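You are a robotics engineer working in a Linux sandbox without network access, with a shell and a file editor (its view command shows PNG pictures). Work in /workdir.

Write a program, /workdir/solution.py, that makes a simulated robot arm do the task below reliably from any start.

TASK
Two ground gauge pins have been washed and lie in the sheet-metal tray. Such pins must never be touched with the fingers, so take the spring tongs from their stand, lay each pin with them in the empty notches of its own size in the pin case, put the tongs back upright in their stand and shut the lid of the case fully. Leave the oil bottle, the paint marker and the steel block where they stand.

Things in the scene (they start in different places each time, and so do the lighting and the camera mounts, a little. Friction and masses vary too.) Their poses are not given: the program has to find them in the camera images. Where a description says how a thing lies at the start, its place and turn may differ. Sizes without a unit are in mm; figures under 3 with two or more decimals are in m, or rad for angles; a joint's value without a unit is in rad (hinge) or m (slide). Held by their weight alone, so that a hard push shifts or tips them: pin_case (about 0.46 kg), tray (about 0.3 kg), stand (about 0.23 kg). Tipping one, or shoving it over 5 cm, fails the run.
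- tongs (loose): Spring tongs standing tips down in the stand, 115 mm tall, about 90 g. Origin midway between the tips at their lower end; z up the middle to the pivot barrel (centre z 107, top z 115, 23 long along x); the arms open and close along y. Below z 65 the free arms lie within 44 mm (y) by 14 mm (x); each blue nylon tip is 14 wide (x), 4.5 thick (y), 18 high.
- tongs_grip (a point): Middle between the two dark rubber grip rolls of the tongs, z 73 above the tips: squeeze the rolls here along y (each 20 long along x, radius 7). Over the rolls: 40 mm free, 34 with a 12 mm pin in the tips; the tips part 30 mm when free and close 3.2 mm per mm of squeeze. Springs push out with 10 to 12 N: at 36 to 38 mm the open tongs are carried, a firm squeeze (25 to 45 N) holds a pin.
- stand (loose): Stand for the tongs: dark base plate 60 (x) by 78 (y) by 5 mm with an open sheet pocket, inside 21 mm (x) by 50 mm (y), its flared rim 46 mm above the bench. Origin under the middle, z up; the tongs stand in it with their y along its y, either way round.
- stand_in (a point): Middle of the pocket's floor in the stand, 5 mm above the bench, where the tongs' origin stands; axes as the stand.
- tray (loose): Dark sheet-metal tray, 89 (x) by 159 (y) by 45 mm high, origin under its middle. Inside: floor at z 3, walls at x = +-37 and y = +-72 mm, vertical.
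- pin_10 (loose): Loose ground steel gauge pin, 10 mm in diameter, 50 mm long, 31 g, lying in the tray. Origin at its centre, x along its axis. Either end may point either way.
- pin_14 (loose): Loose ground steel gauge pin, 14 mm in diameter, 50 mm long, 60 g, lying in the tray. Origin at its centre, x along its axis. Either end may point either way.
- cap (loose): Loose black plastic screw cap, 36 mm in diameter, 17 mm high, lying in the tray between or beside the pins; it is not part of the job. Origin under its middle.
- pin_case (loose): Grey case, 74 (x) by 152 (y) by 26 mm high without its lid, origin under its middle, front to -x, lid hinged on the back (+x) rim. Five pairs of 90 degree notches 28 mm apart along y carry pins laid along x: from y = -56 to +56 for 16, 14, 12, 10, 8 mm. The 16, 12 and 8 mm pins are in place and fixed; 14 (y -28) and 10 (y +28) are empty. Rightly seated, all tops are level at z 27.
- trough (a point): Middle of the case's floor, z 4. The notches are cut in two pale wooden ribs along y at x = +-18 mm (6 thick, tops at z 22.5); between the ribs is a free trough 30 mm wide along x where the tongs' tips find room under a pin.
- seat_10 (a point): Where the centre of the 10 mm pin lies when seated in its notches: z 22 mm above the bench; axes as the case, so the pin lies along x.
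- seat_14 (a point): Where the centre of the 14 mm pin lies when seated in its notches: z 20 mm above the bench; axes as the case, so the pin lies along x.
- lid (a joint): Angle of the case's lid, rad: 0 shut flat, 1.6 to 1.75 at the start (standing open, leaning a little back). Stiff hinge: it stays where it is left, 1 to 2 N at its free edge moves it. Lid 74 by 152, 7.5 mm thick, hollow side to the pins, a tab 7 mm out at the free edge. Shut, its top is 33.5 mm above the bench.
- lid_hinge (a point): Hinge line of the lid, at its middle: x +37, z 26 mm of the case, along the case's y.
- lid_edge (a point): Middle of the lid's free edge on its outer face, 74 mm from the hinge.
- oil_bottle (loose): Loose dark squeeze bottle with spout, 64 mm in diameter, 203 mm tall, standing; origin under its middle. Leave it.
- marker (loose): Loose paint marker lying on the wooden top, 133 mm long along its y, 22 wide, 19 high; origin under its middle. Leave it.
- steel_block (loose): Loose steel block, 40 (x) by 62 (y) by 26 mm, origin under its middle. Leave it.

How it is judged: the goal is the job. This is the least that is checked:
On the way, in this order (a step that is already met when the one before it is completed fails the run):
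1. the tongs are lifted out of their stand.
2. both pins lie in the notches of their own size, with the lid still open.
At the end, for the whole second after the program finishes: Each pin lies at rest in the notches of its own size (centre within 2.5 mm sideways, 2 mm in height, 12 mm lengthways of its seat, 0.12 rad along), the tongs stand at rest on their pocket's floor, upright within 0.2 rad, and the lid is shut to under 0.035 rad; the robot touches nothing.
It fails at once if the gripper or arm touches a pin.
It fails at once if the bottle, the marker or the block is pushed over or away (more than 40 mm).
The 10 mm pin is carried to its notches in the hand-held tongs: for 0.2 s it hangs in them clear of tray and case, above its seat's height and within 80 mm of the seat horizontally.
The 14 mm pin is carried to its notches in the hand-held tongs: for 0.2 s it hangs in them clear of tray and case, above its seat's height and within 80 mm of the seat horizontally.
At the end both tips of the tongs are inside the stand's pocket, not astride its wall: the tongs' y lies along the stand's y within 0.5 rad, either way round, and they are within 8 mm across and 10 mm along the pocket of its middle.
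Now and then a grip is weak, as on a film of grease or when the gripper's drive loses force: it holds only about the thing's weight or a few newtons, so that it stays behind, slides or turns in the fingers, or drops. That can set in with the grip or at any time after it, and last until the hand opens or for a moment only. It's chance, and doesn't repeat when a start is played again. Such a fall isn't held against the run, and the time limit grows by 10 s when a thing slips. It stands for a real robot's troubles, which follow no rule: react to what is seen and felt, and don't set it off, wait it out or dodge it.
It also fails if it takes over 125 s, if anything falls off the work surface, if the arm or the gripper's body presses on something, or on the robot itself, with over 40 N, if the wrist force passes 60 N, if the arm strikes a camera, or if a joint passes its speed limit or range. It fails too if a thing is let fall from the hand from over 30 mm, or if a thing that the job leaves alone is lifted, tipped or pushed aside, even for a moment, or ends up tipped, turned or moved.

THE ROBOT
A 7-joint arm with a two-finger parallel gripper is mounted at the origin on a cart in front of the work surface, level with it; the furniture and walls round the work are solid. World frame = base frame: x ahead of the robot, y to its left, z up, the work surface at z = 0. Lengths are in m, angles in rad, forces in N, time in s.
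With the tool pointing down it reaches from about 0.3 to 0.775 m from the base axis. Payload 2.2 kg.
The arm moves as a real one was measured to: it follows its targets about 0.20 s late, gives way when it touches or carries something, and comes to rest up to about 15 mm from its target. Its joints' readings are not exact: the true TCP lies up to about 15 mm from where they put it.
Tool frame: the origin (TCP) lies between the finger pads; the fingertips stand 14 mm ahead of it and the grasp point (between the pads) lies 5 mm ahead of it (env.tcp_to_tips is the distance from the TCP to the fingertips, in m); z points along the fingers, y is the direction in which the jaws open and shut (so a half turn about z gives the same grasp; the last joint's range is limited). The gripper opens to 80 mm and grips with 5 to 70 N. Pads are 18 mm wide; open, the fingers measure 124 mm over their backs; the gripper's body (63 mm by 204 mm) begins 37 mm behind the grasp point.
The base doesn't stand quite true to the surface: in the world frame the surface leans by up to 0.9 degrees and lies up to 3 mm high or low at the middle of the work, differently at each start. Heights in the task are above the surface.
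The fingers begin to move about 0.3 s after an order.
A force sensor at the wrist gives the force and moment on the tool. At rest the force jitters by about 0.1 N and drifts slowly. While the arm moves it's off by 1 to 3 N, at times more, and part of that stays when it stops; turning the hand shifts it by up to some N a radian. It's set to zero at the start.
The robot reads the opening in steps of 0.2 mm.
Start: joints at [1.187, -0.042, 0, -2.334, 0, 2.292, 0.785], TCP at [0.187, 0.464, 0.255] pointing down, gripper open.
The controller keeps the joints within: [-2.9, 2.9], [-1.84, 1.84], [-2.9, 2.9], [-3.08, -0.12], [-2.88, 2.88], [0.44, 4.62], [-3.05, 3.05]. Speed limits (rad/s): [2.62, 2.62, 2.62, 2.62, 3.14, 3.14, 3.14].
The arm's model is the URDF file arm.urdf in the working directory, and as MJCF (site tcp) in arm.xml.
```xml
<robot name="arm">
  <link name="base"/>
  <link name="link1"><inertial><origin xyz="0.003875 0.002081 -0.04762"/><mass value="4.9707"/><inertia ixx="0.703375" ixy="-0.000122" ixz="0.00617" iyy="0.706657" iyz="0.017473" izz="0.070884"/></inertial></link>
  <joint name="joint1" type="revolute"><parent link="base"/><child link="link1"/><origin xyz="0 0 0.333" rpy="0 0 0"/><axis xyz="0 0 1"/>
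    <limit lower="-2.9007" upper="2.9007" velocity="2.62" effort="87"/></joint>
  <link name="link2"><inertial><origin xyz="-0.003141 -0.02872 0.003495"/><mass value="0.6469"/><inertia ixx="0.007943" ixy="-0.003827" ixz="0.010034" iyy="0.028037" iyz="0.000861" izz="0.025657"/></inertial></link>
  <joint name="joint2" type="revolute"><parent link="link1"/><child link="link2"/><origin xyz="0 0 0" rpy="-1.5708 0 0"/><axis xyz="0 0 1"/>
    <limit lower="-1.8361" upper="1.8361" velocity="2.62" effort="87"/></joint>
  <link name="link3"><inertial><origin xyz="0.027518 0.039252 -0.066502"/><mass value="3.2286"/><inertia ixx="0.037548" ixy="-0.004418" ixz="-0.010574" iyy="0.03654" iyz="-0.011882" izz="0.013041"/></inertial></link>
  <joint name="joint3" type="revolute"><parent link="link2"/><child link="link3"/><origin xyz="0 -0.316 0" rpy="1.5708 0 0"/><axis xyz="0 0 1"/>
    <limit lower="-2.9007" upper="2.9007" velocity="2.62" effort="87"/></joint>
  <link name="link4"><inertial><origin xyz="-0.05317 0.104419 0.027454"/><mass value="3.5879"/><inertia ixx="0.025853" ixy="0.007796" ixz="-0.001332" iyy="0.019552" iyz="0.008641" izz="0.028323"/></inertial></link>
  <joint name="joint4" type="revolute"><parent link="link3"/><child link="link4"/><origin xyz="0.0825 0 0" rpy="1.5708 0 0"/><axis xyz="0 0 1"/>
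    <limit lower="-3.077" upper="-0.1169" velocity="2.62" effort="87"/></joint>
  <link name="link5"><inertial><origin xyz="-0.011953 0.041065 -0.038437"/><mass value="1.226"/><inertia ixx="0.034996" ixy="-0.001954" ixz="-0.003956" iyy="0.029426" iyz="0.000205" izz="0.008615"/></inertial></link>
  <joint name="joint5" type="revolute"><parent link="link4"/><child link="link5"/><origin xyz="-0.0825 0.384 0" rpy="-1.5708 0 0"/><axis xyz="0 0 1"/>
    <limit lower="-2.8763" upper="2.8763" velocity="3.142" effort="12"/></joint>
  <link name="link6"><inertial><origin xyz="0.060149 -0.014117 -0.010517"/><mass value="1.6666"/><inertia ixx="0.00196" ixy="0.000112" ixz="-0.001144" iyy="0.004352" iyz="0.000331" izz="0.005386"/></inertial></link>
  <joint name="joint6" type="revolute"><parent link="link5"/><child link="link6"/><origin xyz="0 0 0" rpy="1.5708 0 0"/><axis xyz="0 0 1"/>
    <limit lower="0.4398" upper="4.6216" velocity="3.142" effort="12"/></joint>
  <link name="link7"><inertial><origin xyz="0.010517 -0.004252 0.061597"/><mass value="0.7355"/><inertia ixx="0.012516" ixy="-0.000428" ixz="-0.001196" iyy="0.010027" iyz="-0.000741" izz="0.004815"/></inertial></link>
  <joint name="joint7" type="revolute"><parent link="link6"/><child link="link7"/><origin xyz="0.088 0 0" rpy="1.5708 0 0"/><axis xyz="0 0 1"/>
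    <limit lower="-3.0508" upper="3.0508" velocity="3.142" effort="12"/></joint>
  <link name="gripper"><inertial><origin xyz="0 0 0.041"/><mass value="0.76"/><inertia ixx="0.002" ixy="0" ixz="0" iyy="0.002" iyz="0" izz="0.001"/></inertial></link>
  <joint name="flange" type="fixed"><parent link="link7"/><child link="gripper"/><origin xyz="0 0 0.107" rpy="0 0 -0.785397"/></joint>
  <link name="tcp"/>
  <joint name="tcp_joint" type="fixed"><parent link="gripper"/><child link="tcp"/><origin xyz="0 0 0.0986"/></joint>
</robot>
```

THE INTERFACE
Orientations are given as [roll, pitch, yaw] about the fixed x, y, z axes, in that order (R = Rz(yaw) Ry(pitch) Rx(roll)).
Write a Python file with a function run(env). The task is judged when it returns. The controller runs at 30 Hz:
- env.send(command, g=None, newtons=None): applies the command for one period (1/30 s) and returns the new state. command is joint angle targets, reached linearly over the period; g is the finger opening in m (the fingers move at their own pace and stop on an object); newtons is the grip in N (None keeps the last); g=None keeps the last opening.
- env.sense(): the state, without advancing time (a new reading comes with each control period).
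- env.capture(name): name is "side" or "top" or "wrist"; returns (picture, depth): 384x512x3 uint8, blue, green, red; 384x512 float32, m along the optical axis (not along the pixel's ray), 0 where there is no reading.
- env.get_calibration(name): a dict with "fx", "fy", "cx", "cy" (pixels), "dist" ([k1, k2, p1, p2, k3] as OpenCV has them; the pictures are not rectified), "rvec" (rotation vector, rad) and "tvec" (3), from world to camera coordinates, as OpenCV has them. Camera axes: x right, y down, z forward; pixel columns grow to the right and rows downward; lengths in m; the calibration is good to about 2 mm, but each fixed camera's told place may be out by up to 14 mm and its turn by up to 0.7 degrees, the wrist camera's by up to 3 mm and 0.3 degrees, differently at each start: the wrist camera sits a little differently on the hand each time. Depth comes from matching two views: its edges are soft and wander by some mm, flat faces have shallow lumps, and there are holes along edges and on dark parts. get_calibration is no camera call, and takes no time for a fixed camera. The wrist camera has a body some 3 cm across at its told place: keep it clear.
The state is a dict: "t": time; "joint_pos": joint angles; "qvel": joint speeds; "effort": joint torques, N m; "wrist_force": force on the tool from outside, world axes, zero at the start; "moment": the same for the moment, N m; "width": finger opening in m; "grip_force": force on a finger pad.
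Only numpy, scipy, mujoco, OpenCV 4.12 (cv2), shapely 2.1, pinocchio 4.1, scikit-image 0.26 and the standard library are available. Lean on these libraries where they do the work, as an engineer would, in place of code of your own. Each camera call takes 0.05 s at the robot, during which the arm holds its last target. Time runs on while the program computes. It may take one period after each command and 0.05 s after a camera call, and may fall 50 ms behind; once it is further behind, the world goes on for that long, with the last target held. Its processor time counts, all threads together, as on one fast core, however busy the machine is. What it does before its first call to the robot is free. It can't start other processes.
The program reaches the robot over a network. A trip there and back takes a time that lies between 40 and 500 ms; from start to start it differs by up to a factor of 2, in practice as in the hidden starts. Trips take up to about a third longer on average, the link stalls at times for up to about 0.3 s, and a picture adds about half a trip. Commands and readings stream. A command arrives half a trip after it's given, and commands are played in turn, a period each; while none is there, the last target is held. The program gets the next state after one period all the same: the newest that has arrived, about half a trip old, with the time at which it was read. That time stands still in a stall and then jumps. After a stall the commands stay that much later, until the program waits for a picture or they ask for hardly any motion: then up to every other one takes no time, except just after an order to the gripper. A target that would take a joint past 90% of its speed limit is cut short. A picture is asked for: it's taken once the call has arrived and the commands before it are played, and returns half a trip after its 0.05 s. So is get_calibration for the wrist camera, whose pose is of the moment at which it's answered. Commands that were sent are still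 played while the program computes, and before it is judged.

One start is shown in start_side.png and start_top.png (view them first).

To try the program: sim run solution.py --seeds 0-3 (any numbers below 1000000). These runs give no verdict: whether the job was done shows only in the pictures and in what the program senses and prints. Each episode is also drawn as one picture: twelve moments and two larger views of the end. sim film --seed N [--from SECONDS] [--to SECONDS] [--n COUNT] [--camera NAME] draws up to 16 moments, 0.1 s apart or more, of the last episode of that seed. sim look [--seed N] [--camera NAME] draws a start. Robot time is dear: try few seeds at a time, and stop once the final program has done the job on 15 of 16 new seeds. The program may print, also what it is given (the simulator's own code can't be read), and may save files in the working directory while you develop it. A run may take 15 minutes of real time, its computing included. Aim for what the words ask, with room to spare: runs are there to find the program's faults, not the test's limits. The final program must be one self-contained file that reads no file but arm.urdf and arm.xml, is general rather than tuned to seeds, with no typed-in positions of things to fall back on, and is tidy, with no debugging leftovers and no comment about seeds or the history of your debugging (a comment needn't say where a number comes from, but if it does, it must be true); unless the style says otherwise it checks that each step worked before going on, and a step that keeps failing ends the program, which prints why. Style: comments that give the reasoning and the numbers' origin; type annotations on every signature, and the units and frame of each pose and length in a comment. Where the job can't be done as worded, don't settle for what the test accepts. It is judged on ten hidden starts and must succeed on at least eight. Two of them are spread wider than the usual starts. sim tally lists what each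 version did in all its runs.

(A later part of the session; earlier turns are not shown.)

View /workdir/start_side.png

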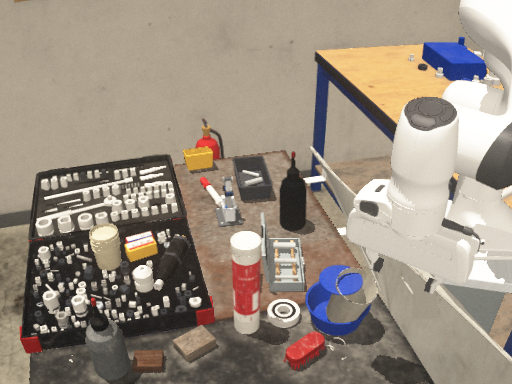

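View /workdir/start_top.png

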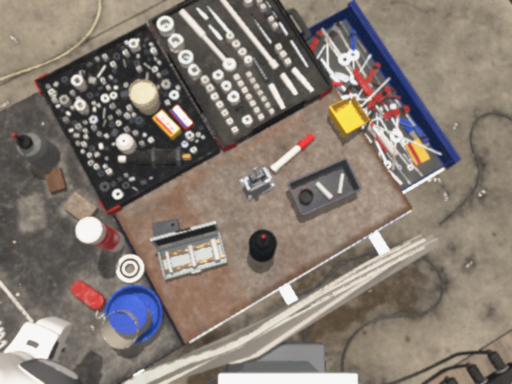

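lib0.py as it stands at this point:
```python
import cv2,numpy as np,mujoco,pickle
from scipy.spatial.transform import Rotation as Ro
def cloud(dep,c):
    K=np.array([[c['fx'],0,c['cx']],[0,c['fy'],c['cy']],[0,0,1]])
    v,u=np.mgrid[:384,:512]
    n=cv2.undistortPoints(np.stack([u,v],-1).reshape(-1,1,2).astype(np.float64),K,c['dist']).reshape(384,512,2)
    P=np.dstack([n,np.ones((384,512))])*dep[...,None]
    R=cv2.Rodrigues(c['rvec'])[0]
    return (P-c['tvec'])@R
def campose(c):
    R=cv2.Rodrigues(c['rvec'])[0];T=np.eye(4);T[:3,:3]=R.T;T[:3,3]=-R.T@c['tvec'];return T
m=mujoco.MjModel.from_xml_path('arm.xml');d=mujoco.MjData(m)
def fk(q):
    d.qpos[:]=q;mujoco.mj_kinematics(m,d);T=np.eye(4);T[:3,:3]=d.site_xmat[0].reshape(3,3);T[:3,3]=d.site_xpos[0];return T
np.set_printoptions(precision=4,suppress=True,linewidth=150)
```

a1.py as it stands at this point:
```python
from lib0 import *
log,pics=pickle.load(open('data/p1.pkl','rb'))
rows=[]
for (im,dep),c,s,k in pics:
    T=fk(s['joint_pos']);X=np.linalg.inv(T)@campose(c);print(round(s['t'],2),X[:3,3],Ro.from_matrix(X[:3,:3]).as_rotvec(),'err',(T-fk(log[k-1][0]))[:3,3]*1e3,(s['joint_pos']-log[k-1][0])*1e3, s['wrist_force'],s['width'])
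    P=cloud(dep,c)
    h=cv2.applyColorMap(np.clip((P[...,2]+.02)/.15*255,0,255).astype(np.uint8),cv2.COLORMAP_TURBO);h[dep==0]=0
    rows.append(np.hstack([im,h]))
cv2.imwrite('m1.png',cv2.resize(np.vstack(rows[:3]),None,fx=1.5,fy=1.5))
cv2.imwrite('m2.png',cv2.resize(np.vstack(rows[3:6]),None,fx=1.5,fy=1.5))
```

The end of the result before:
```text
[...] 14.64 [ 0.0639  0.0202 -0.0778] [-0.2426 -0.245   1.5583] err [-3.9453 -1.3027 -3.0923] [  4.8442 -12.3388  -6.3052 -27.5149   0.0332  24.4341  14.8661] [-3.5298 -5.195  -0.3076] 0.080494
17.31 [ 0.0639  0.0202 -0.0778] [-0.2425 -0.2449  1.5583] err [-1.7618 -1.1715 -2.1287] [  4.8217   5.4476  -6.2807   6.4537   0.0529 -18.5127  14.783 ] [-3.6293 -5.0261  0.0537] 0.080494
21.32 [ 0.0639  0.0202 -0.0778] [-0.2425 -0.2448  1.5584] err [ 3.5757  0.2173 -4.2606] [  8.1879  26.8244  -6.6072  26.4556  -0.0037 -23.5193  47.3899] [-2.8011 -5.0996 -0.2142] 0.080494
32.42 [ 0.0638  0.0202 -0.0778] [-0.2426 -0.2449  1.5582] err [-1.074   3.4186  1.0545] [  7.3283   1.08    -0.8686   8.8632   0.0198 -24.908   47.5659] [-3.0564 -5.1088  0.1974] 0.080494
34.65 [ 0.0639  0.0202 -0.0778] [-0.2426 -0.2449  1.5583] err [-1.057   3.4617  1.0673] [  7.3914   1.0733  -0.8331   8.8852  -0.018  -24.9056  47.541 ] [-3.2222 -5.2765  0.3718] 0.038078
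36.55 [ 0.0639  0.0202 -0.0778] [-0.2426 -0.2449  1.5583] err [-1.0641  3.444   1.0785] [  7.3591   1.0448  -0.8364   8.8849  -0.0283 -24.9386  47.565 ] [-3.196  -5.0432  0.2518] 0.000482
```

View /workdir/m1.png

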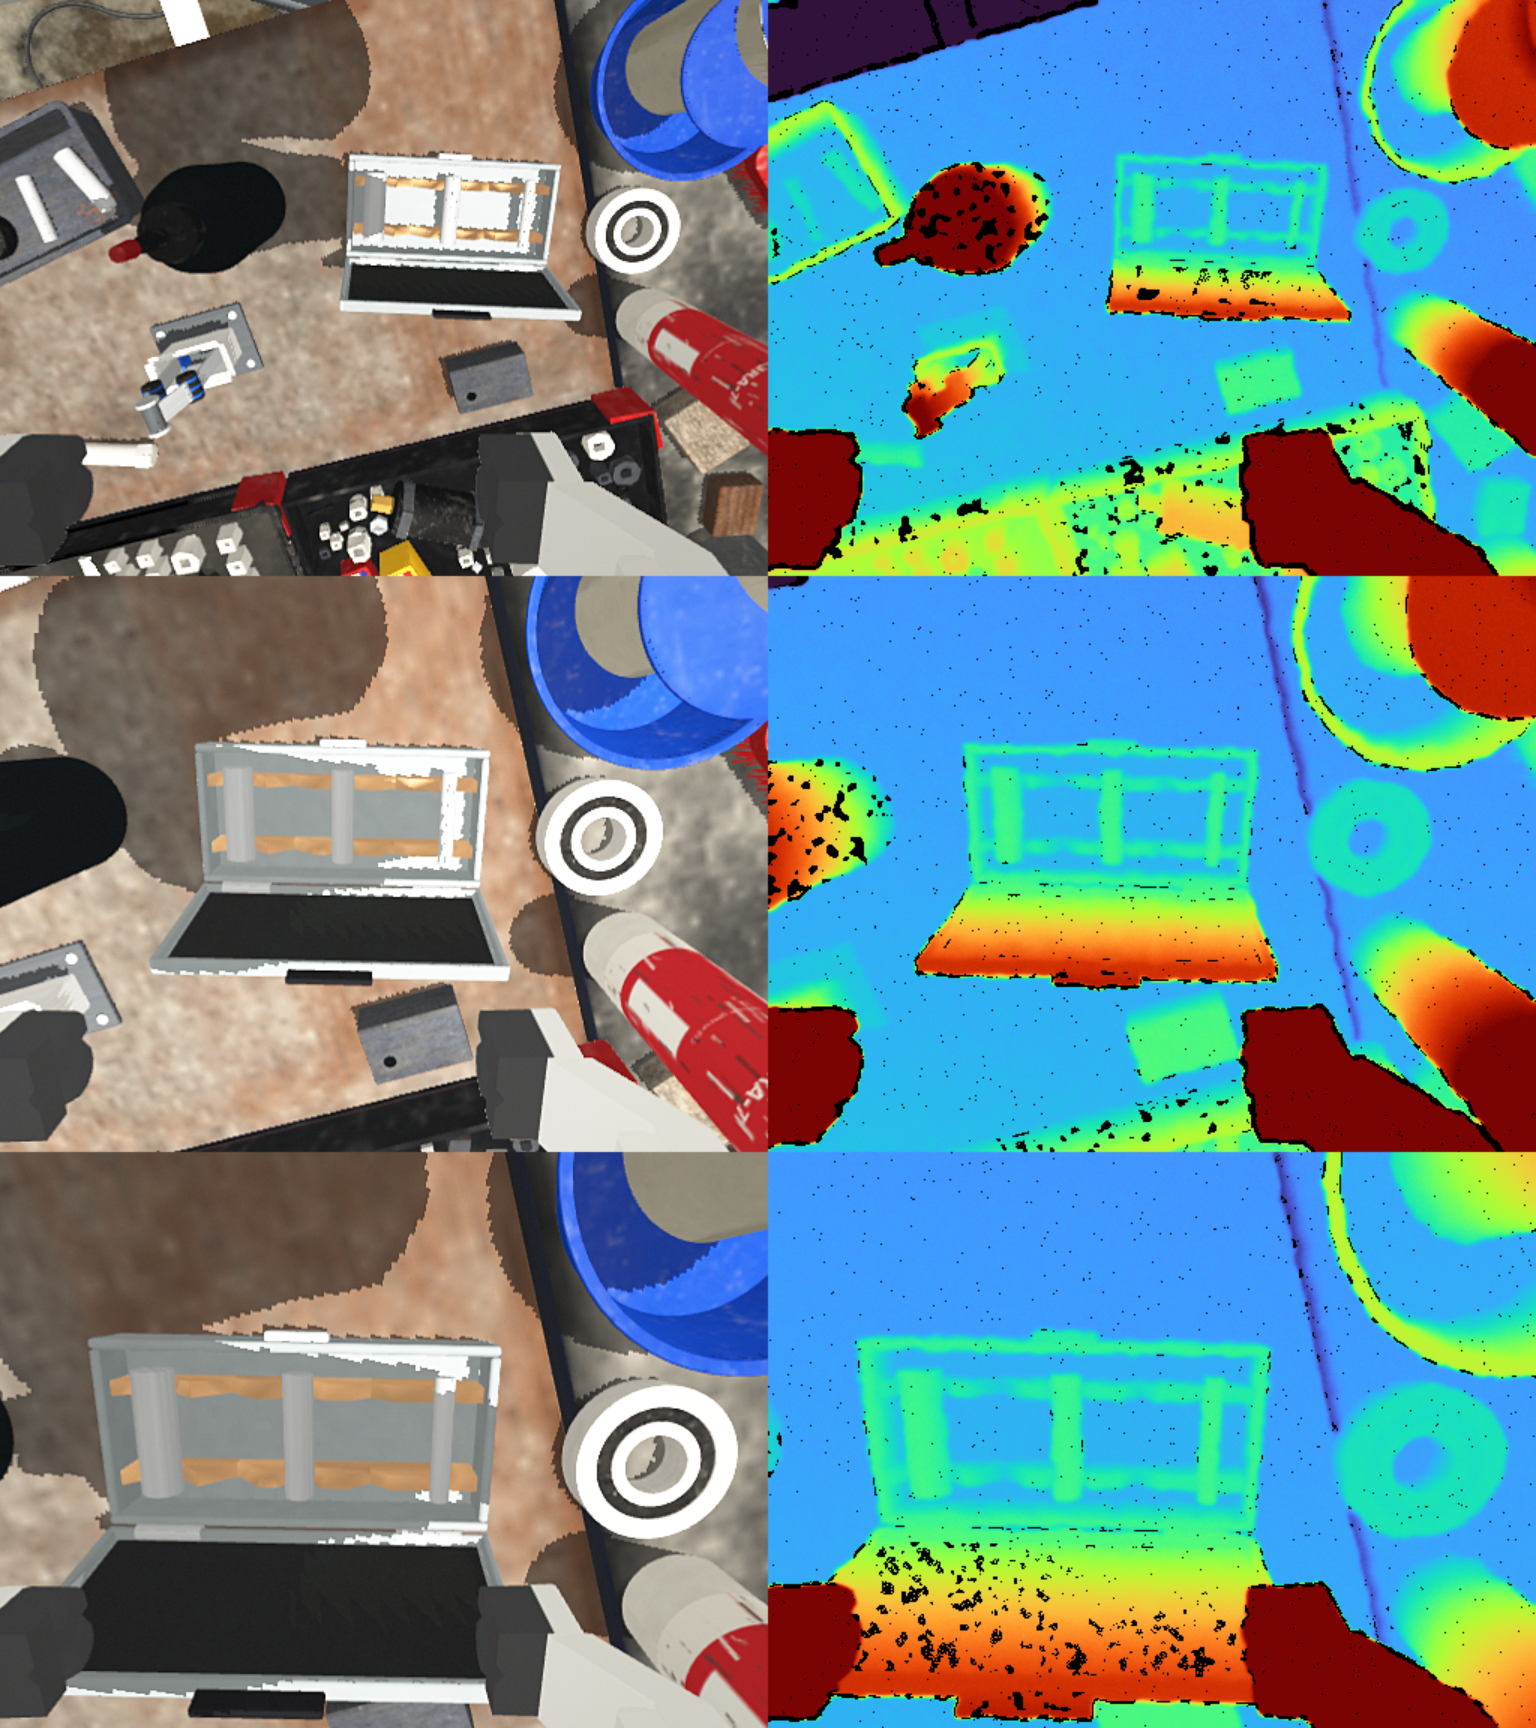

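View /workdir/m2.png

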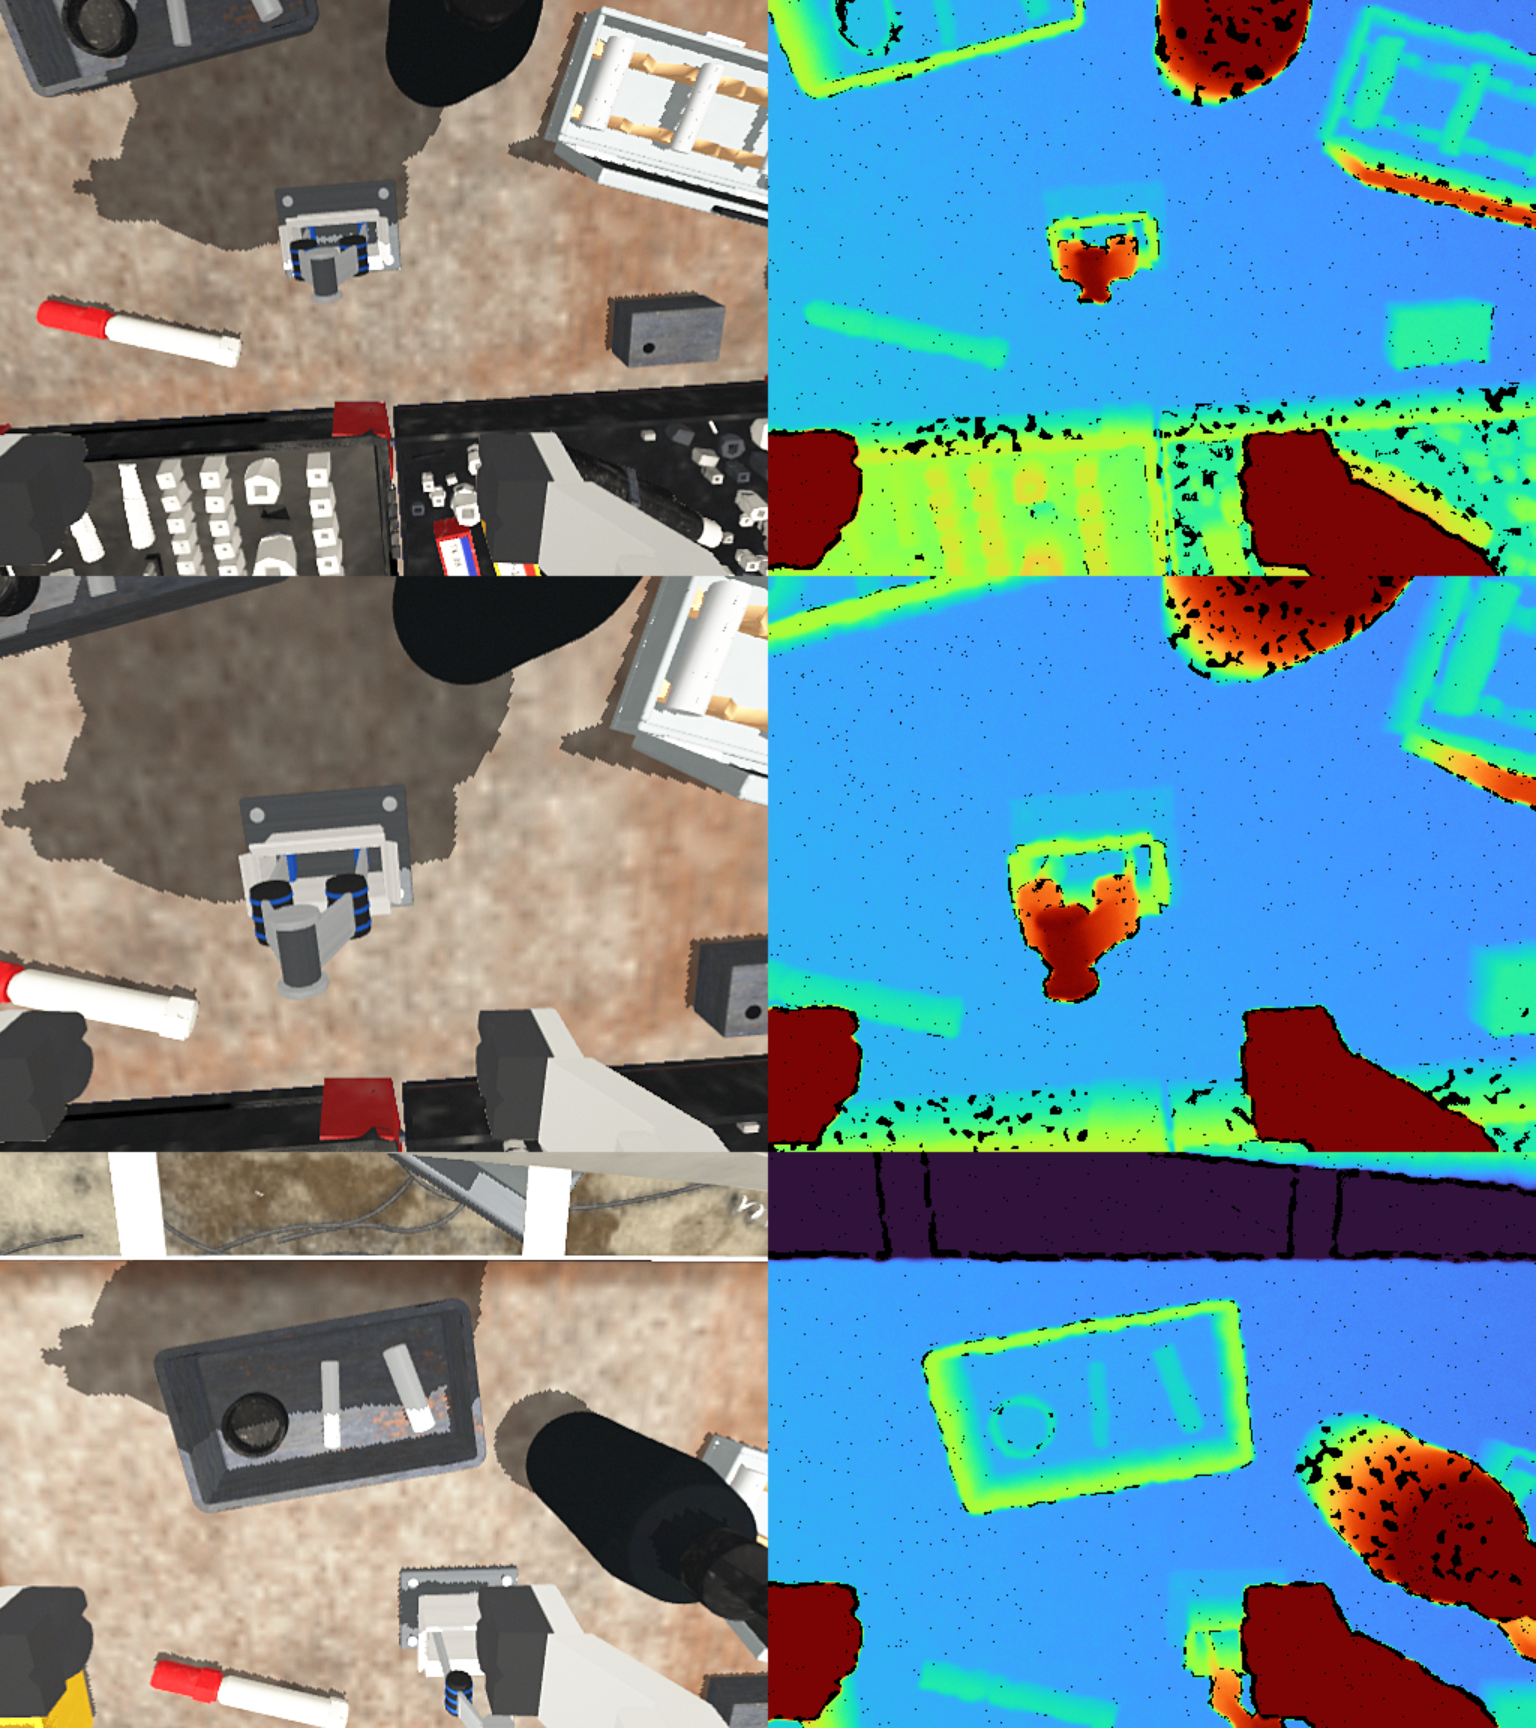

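```bash
cd /workdir; cat > plot.py <<'E'
import cv2,numpy as np
COL=[(0,0,220),(0,150,0),(220,0,0),(0,0,0),(200,0,200),(0,160,200),(160,160,0)]
def plot(panels,fn,W=1600,H=200):
    out=[]
    for title,t,ys in panels:
        im=np.full((H,W,3),255,np.uint8);ys=np.array(ys,float).reshape(-1,len(t));lo,hi=np.nanmin(ys),np.nanmax(ys);hi+=1e-9
        X=lambda t_:(60+(t_-t[0])/(t[-1]-t[0])*(W-70));Y=lambda y:(H-10-(y-lo)/(hi-lo)*(H-25))
        st=max(1,int((t[-1]-t[0])/25))
        for k in range(int(t[0])+1,int(t[-1])+1,st):
            cv2.line(im,(int(X(k)),0),(int(X(k)),H),(225,)*3);cv2.putText(im,str(k),(int(X(k)),H-2),0,.35,(0,0,0))
        for v in np.linspace(lo,hi,5):
            cv2.line(im,(60,int(Y(v))),(W,int(Y(v))),(225,)*3);cv2.putText(im,f'{v:.4g}',(2,int(Y(v))+4),0,.4,(0,0,0))
        for y,c in zip(ys,COL):cv2.polylines(im,[np.c_[X(np.array(t)),Y(y)].astype(np.int32)],False,c,1,cv2.LINE_AA)
        cv2.putText(im,title,(70,12),0,.5,(0,0,0));out.append(im)
    cv2.imwrite(fn,np.vstack(out))
E
cat > a2.py <<'E'
from lib0 import *
from plot import plot
log,pics=pickle.load(open('data/p1.pkl','rb'))
t=np.array([l[4]['t'] for l in log]);C=np.array([l[0] for l in log]);Q=np.array([l[4]['joint_pos'] for l in log]);V=np.array([l[4]['qvel'] for l in log]);E=np.array([l[4]['effort'] for l in log]);F=np.array([l[4]['wrist_force'] for l in log])
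G=[]
for q in Q:
    d.qpos[:]=q;d.qvel[:]=0;mujoco.mj_forward(m,d);G.append(d.qfrc_bias.copy())
G=np.array(G)
plot([(f'j{j+1} cmd-q',t,[(C-Q)[:,j].clip(-.06,.06)*1e3,(V[:,j]*100).clip(-60,60),(E-G)[:,j]*10]) for j in range(7)]+[('F',t,F.T)],'m1.png')
k=t>21.5
plot([(f'j{j+1}',t[k],[C[k,j]*1e3,Q[k,j]*1e3]) for j in range(7)]+[('w',t[k],[l[4]['width'] for l,a in zip(log,k) if a])],'m2.png')
print(np.diff(t)[:60])
E
python a2.py
```

View /workdir/m1.png

View /workdir/m2.png

```text
[0.     0.     0.0083 0.0334 0.0416 0.0334 0.025  0.0333 0.0333 0.0334 0.025  0.     0.0833 0.0333 0.025  0.05   0.025  0.0334 0.0166 0.0334 0.025
 0.0333 0.0583 0.0334 0.0416 0.0167 0.0333 0.025  0.0334 0.05   0.0166 0.0334 0.0583 0.0083 0.0334 0.0333 0.05   0.0417 0.0333 0.0333 0.0084 0.0333
 0.05   0.0333 0.0334 0.025  0.05   0.025  0.0166 0.05   0.025  0.025  0.0417 0.0417 0.0333 0.0333 0.025  0.0167 0.0583 0.0167]
```

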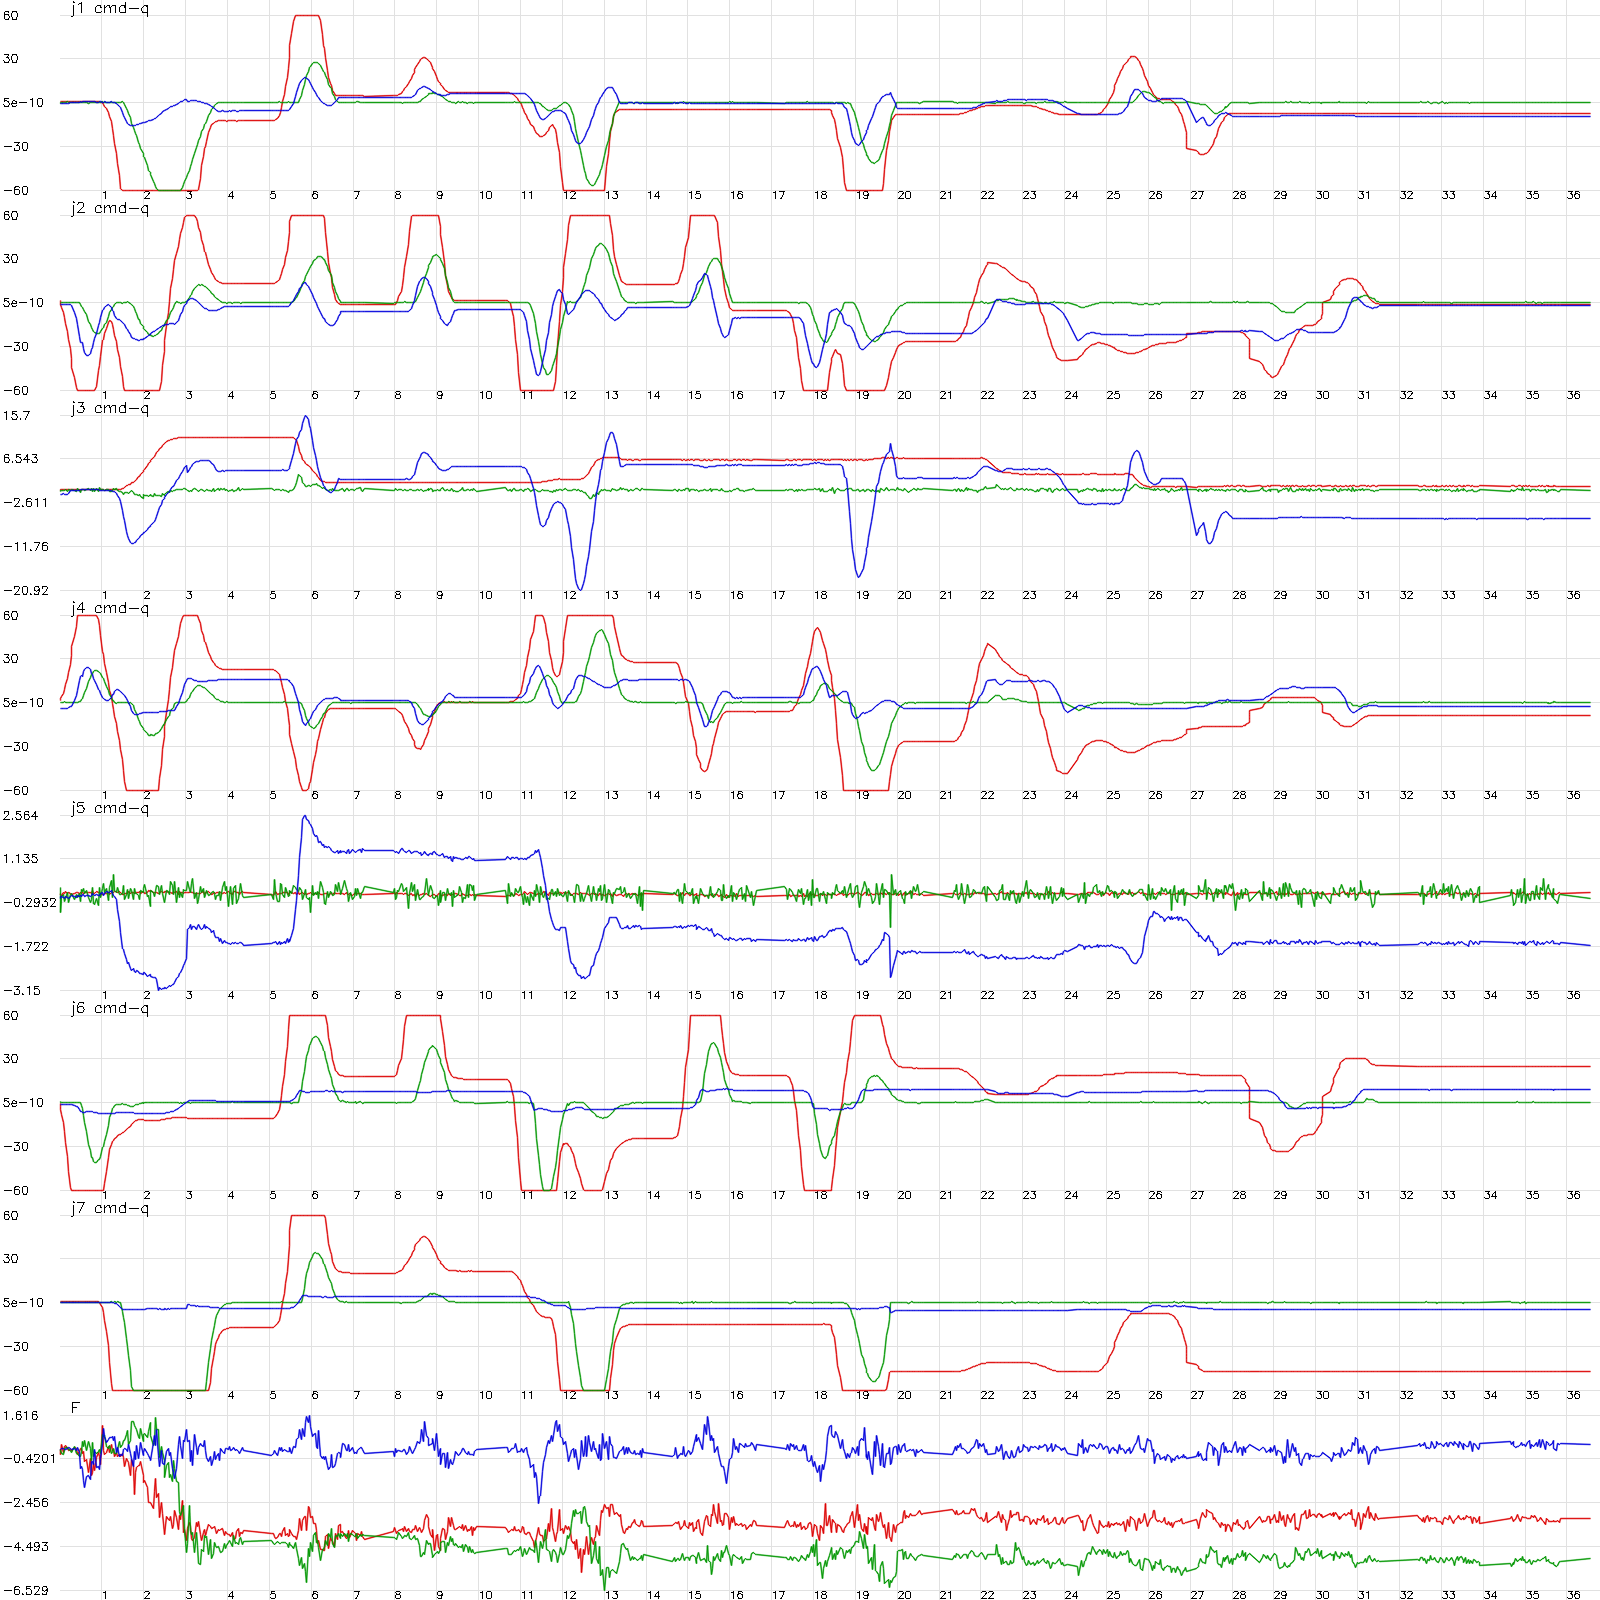

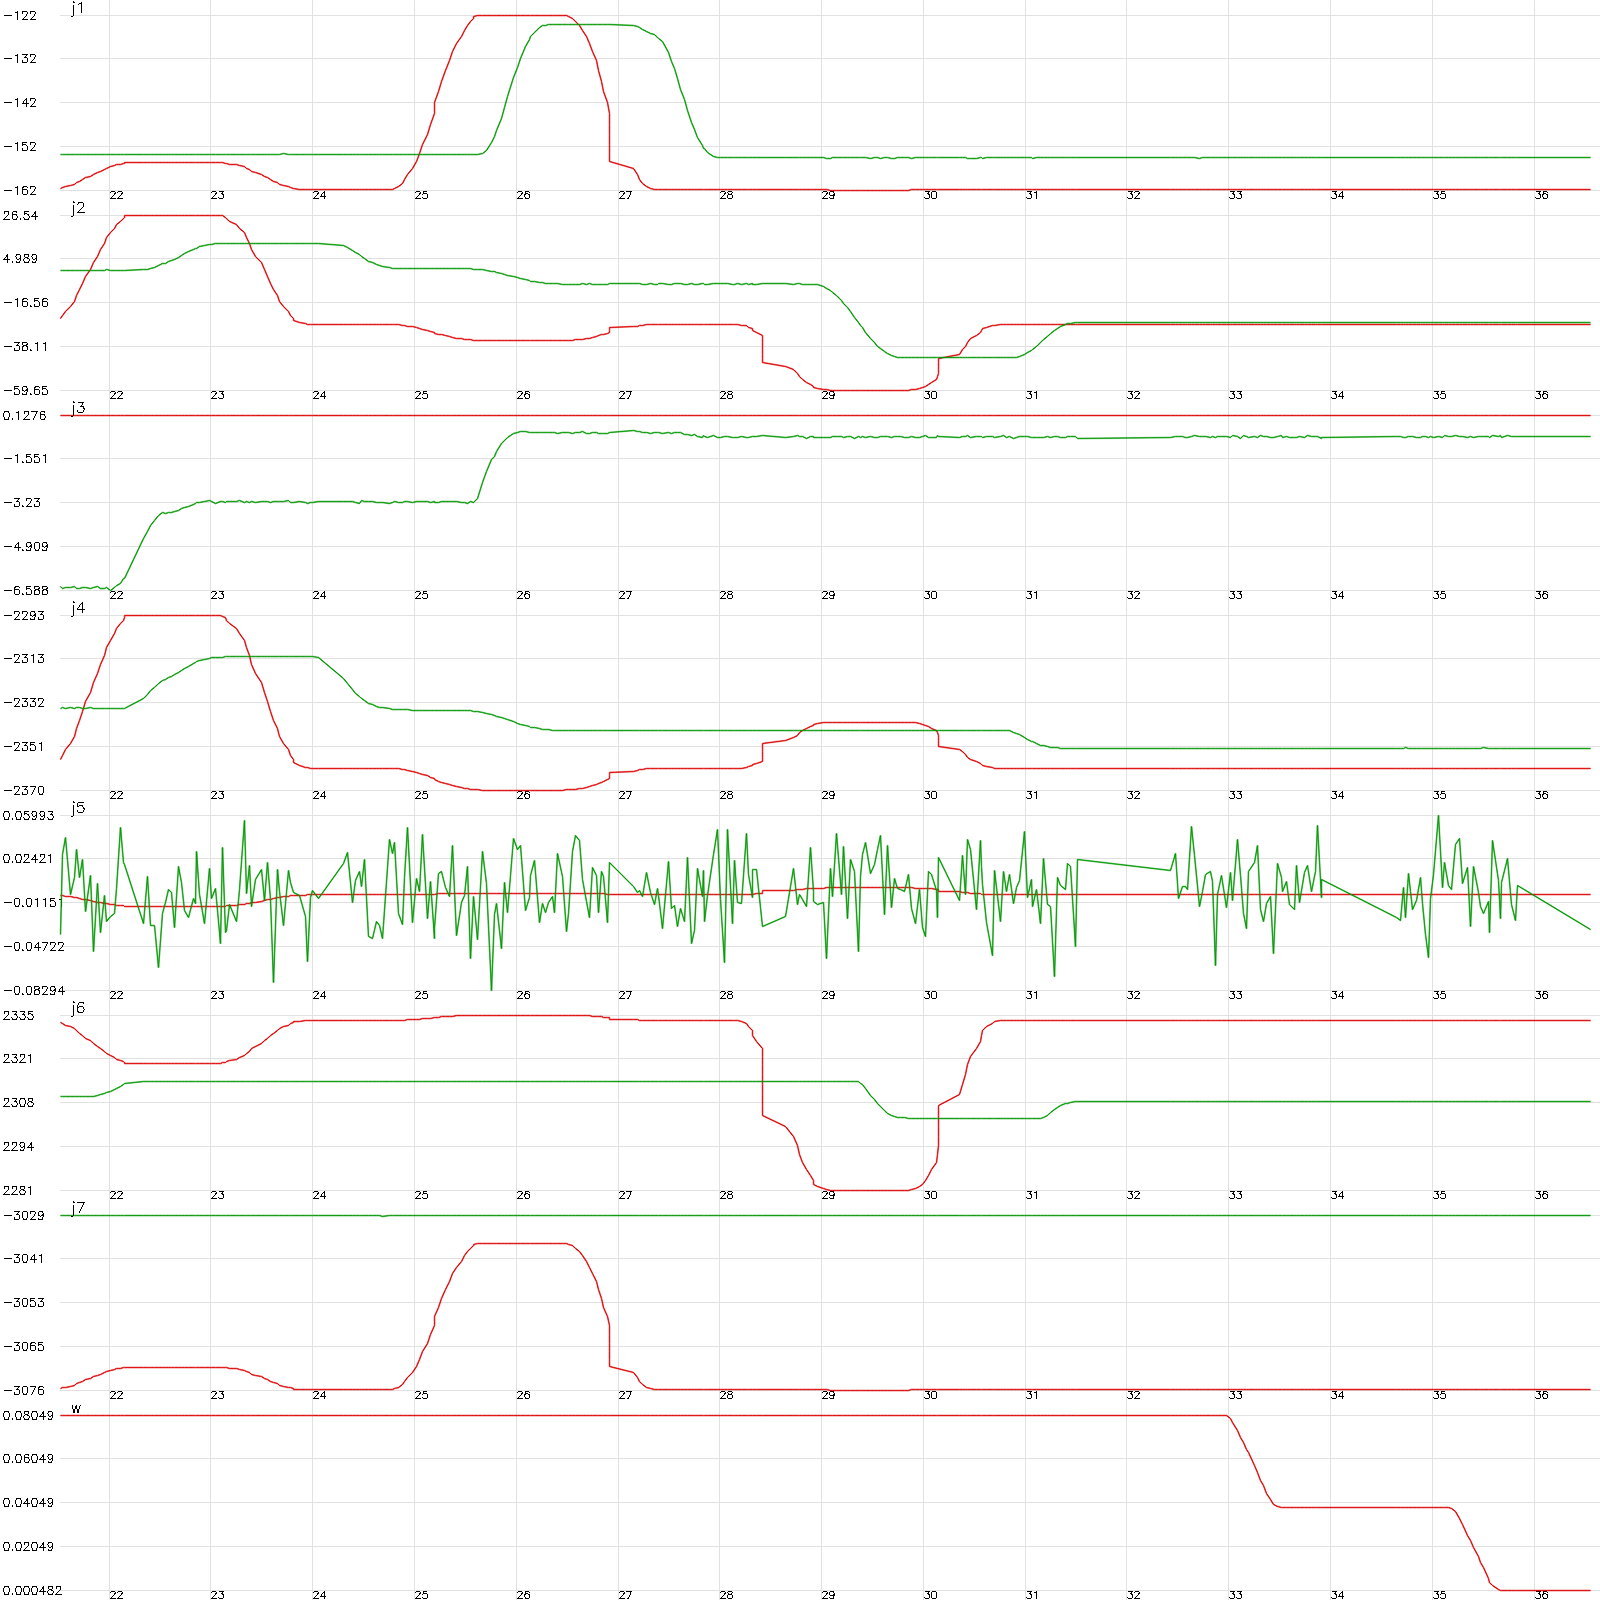

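```bash
cd /workdir; cat > a3.py <<'E'
from lib0 import *
from plot import plot
import sys
from scipy.optimize import least_squares
log,pics=pickle.load(open('data/p1.pkl','rb'))
t=np.array([l[4]['t'] for l in log]);C=np.array([l[0] for l in log]);Q=np.array([l[4]['joint_pos'] for l in log]);V=np.array([l[4]['qvel'] for l in log]);E=np.array([l[4]['effort'] for l in log])
C[:,6]=C[:,6].clip(-3.05,3.05)
G=[];Js=[]
for q in Q:
    d.qpos[:]=q;d.qvel[:]=0;mujoco.mj_forward(m,d);G.append(d.qfrc_bias.copy());J=np.zeros((6,7));mujoco.mj_jacSite(m,d,J[:3],J[3:],0);Js.append(J)
G=np.array(G);Js=np.array(Js)
rest=[i for i in range(20,len(t)) if np.abs(C[i-17:i+1]-C[i]).max()<2e-4 and np.abs(V[i]).max()<.015]
print(len(rest))
def model(p,i):
    J=Js[i].copy();z=fk(Q[i])[:3,2];J[:3]+=np.cross(J[3:].T,z*p[9]).T
    return (np.diag(p[:7])+J.T@np.diag([p[7]]*3+[p[8]]*3)@J)@(C[i]-Q[i])+p[10:17]+p[17]*Js[i][2]
r=least_squares(lambda p:np.concatenate([model(p,i)-(E-G)[i] for i in rest[::3]]),np.r_[40,30,50,25,35,25,10,750,15,0,np.zeros(8)])
print(r.x,r.fun.reshape(-1,7).std(0))
# friction: effort - inverse dynamics while moving
ok=np.r_[True,np.diff(t)>0];t2=t[ok];V2=V[ok];A=np.gradient(V2,t2,axis=0);R=[]
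for q,v,a,e in zip(Q[ok],V2,A,E[ok]):
    d.qpos[:]=q;d.qvel[:]=v;d.qacc[:]=a;mujoco.mj_inverse(m,d);R.append(e-d.qfrc_inverse)
R=np.array(R)
for j in range(7):
    k=np.abs(V2[:,j])>.015
    if k.sum()>5:
        X=np.c_[np.sign(V2[k,j]),V2[k,j],np.ones(k.sum())];b=np.linalg.lstsq(X,R[k,j],rcond=None)[0];print(j+1,b,(X@b-R[k,j]).std(),k.sum())
im=np.full((800,1600,3),255,np.uint8)
for j in range(7):
    for v,x in zip(V2[:,j],R[:,j]):cv2.circle(im,(int(200+400*(j%4)+np.clip(v,-.38,.38)*500),int(200+400*(j//4)-x*70)),1,(0,0,200))
cv2.imwrite('m1.png',im)
E
python a3.py
```

View /workdir/m1.png

```text
217
[ 35.5267  26.8858  51.1788  24.5475  11.8973  25.7444  11.6563 392.9536  13.0647  -0.1028  -0.2383  -0.0639  -0.2052  -0.1919  -0.0117   0.02
  -0.0181   0.2324] [0.0296 0.0491 0.0247 0.0418 0.008  0.0076 0.0108]
1 [ 0.8206 -0.4804 -0.1289] 0.21919365308368202 222
2 [ 0.9986  0.0598 -1.1106] 0.2646882791479438 340
3 [ 0.564  -1.8452  0.1092] 0.0754349232831042 8
4 [ 0.9397 -0.2484  0.4729] 0.19460333088599233 275
6 [0.6565 0.0272 0.1413] 0.09479248310597374 234
7 [0.3957 0.0022 0.0049] 0.02540986947129433 186
```

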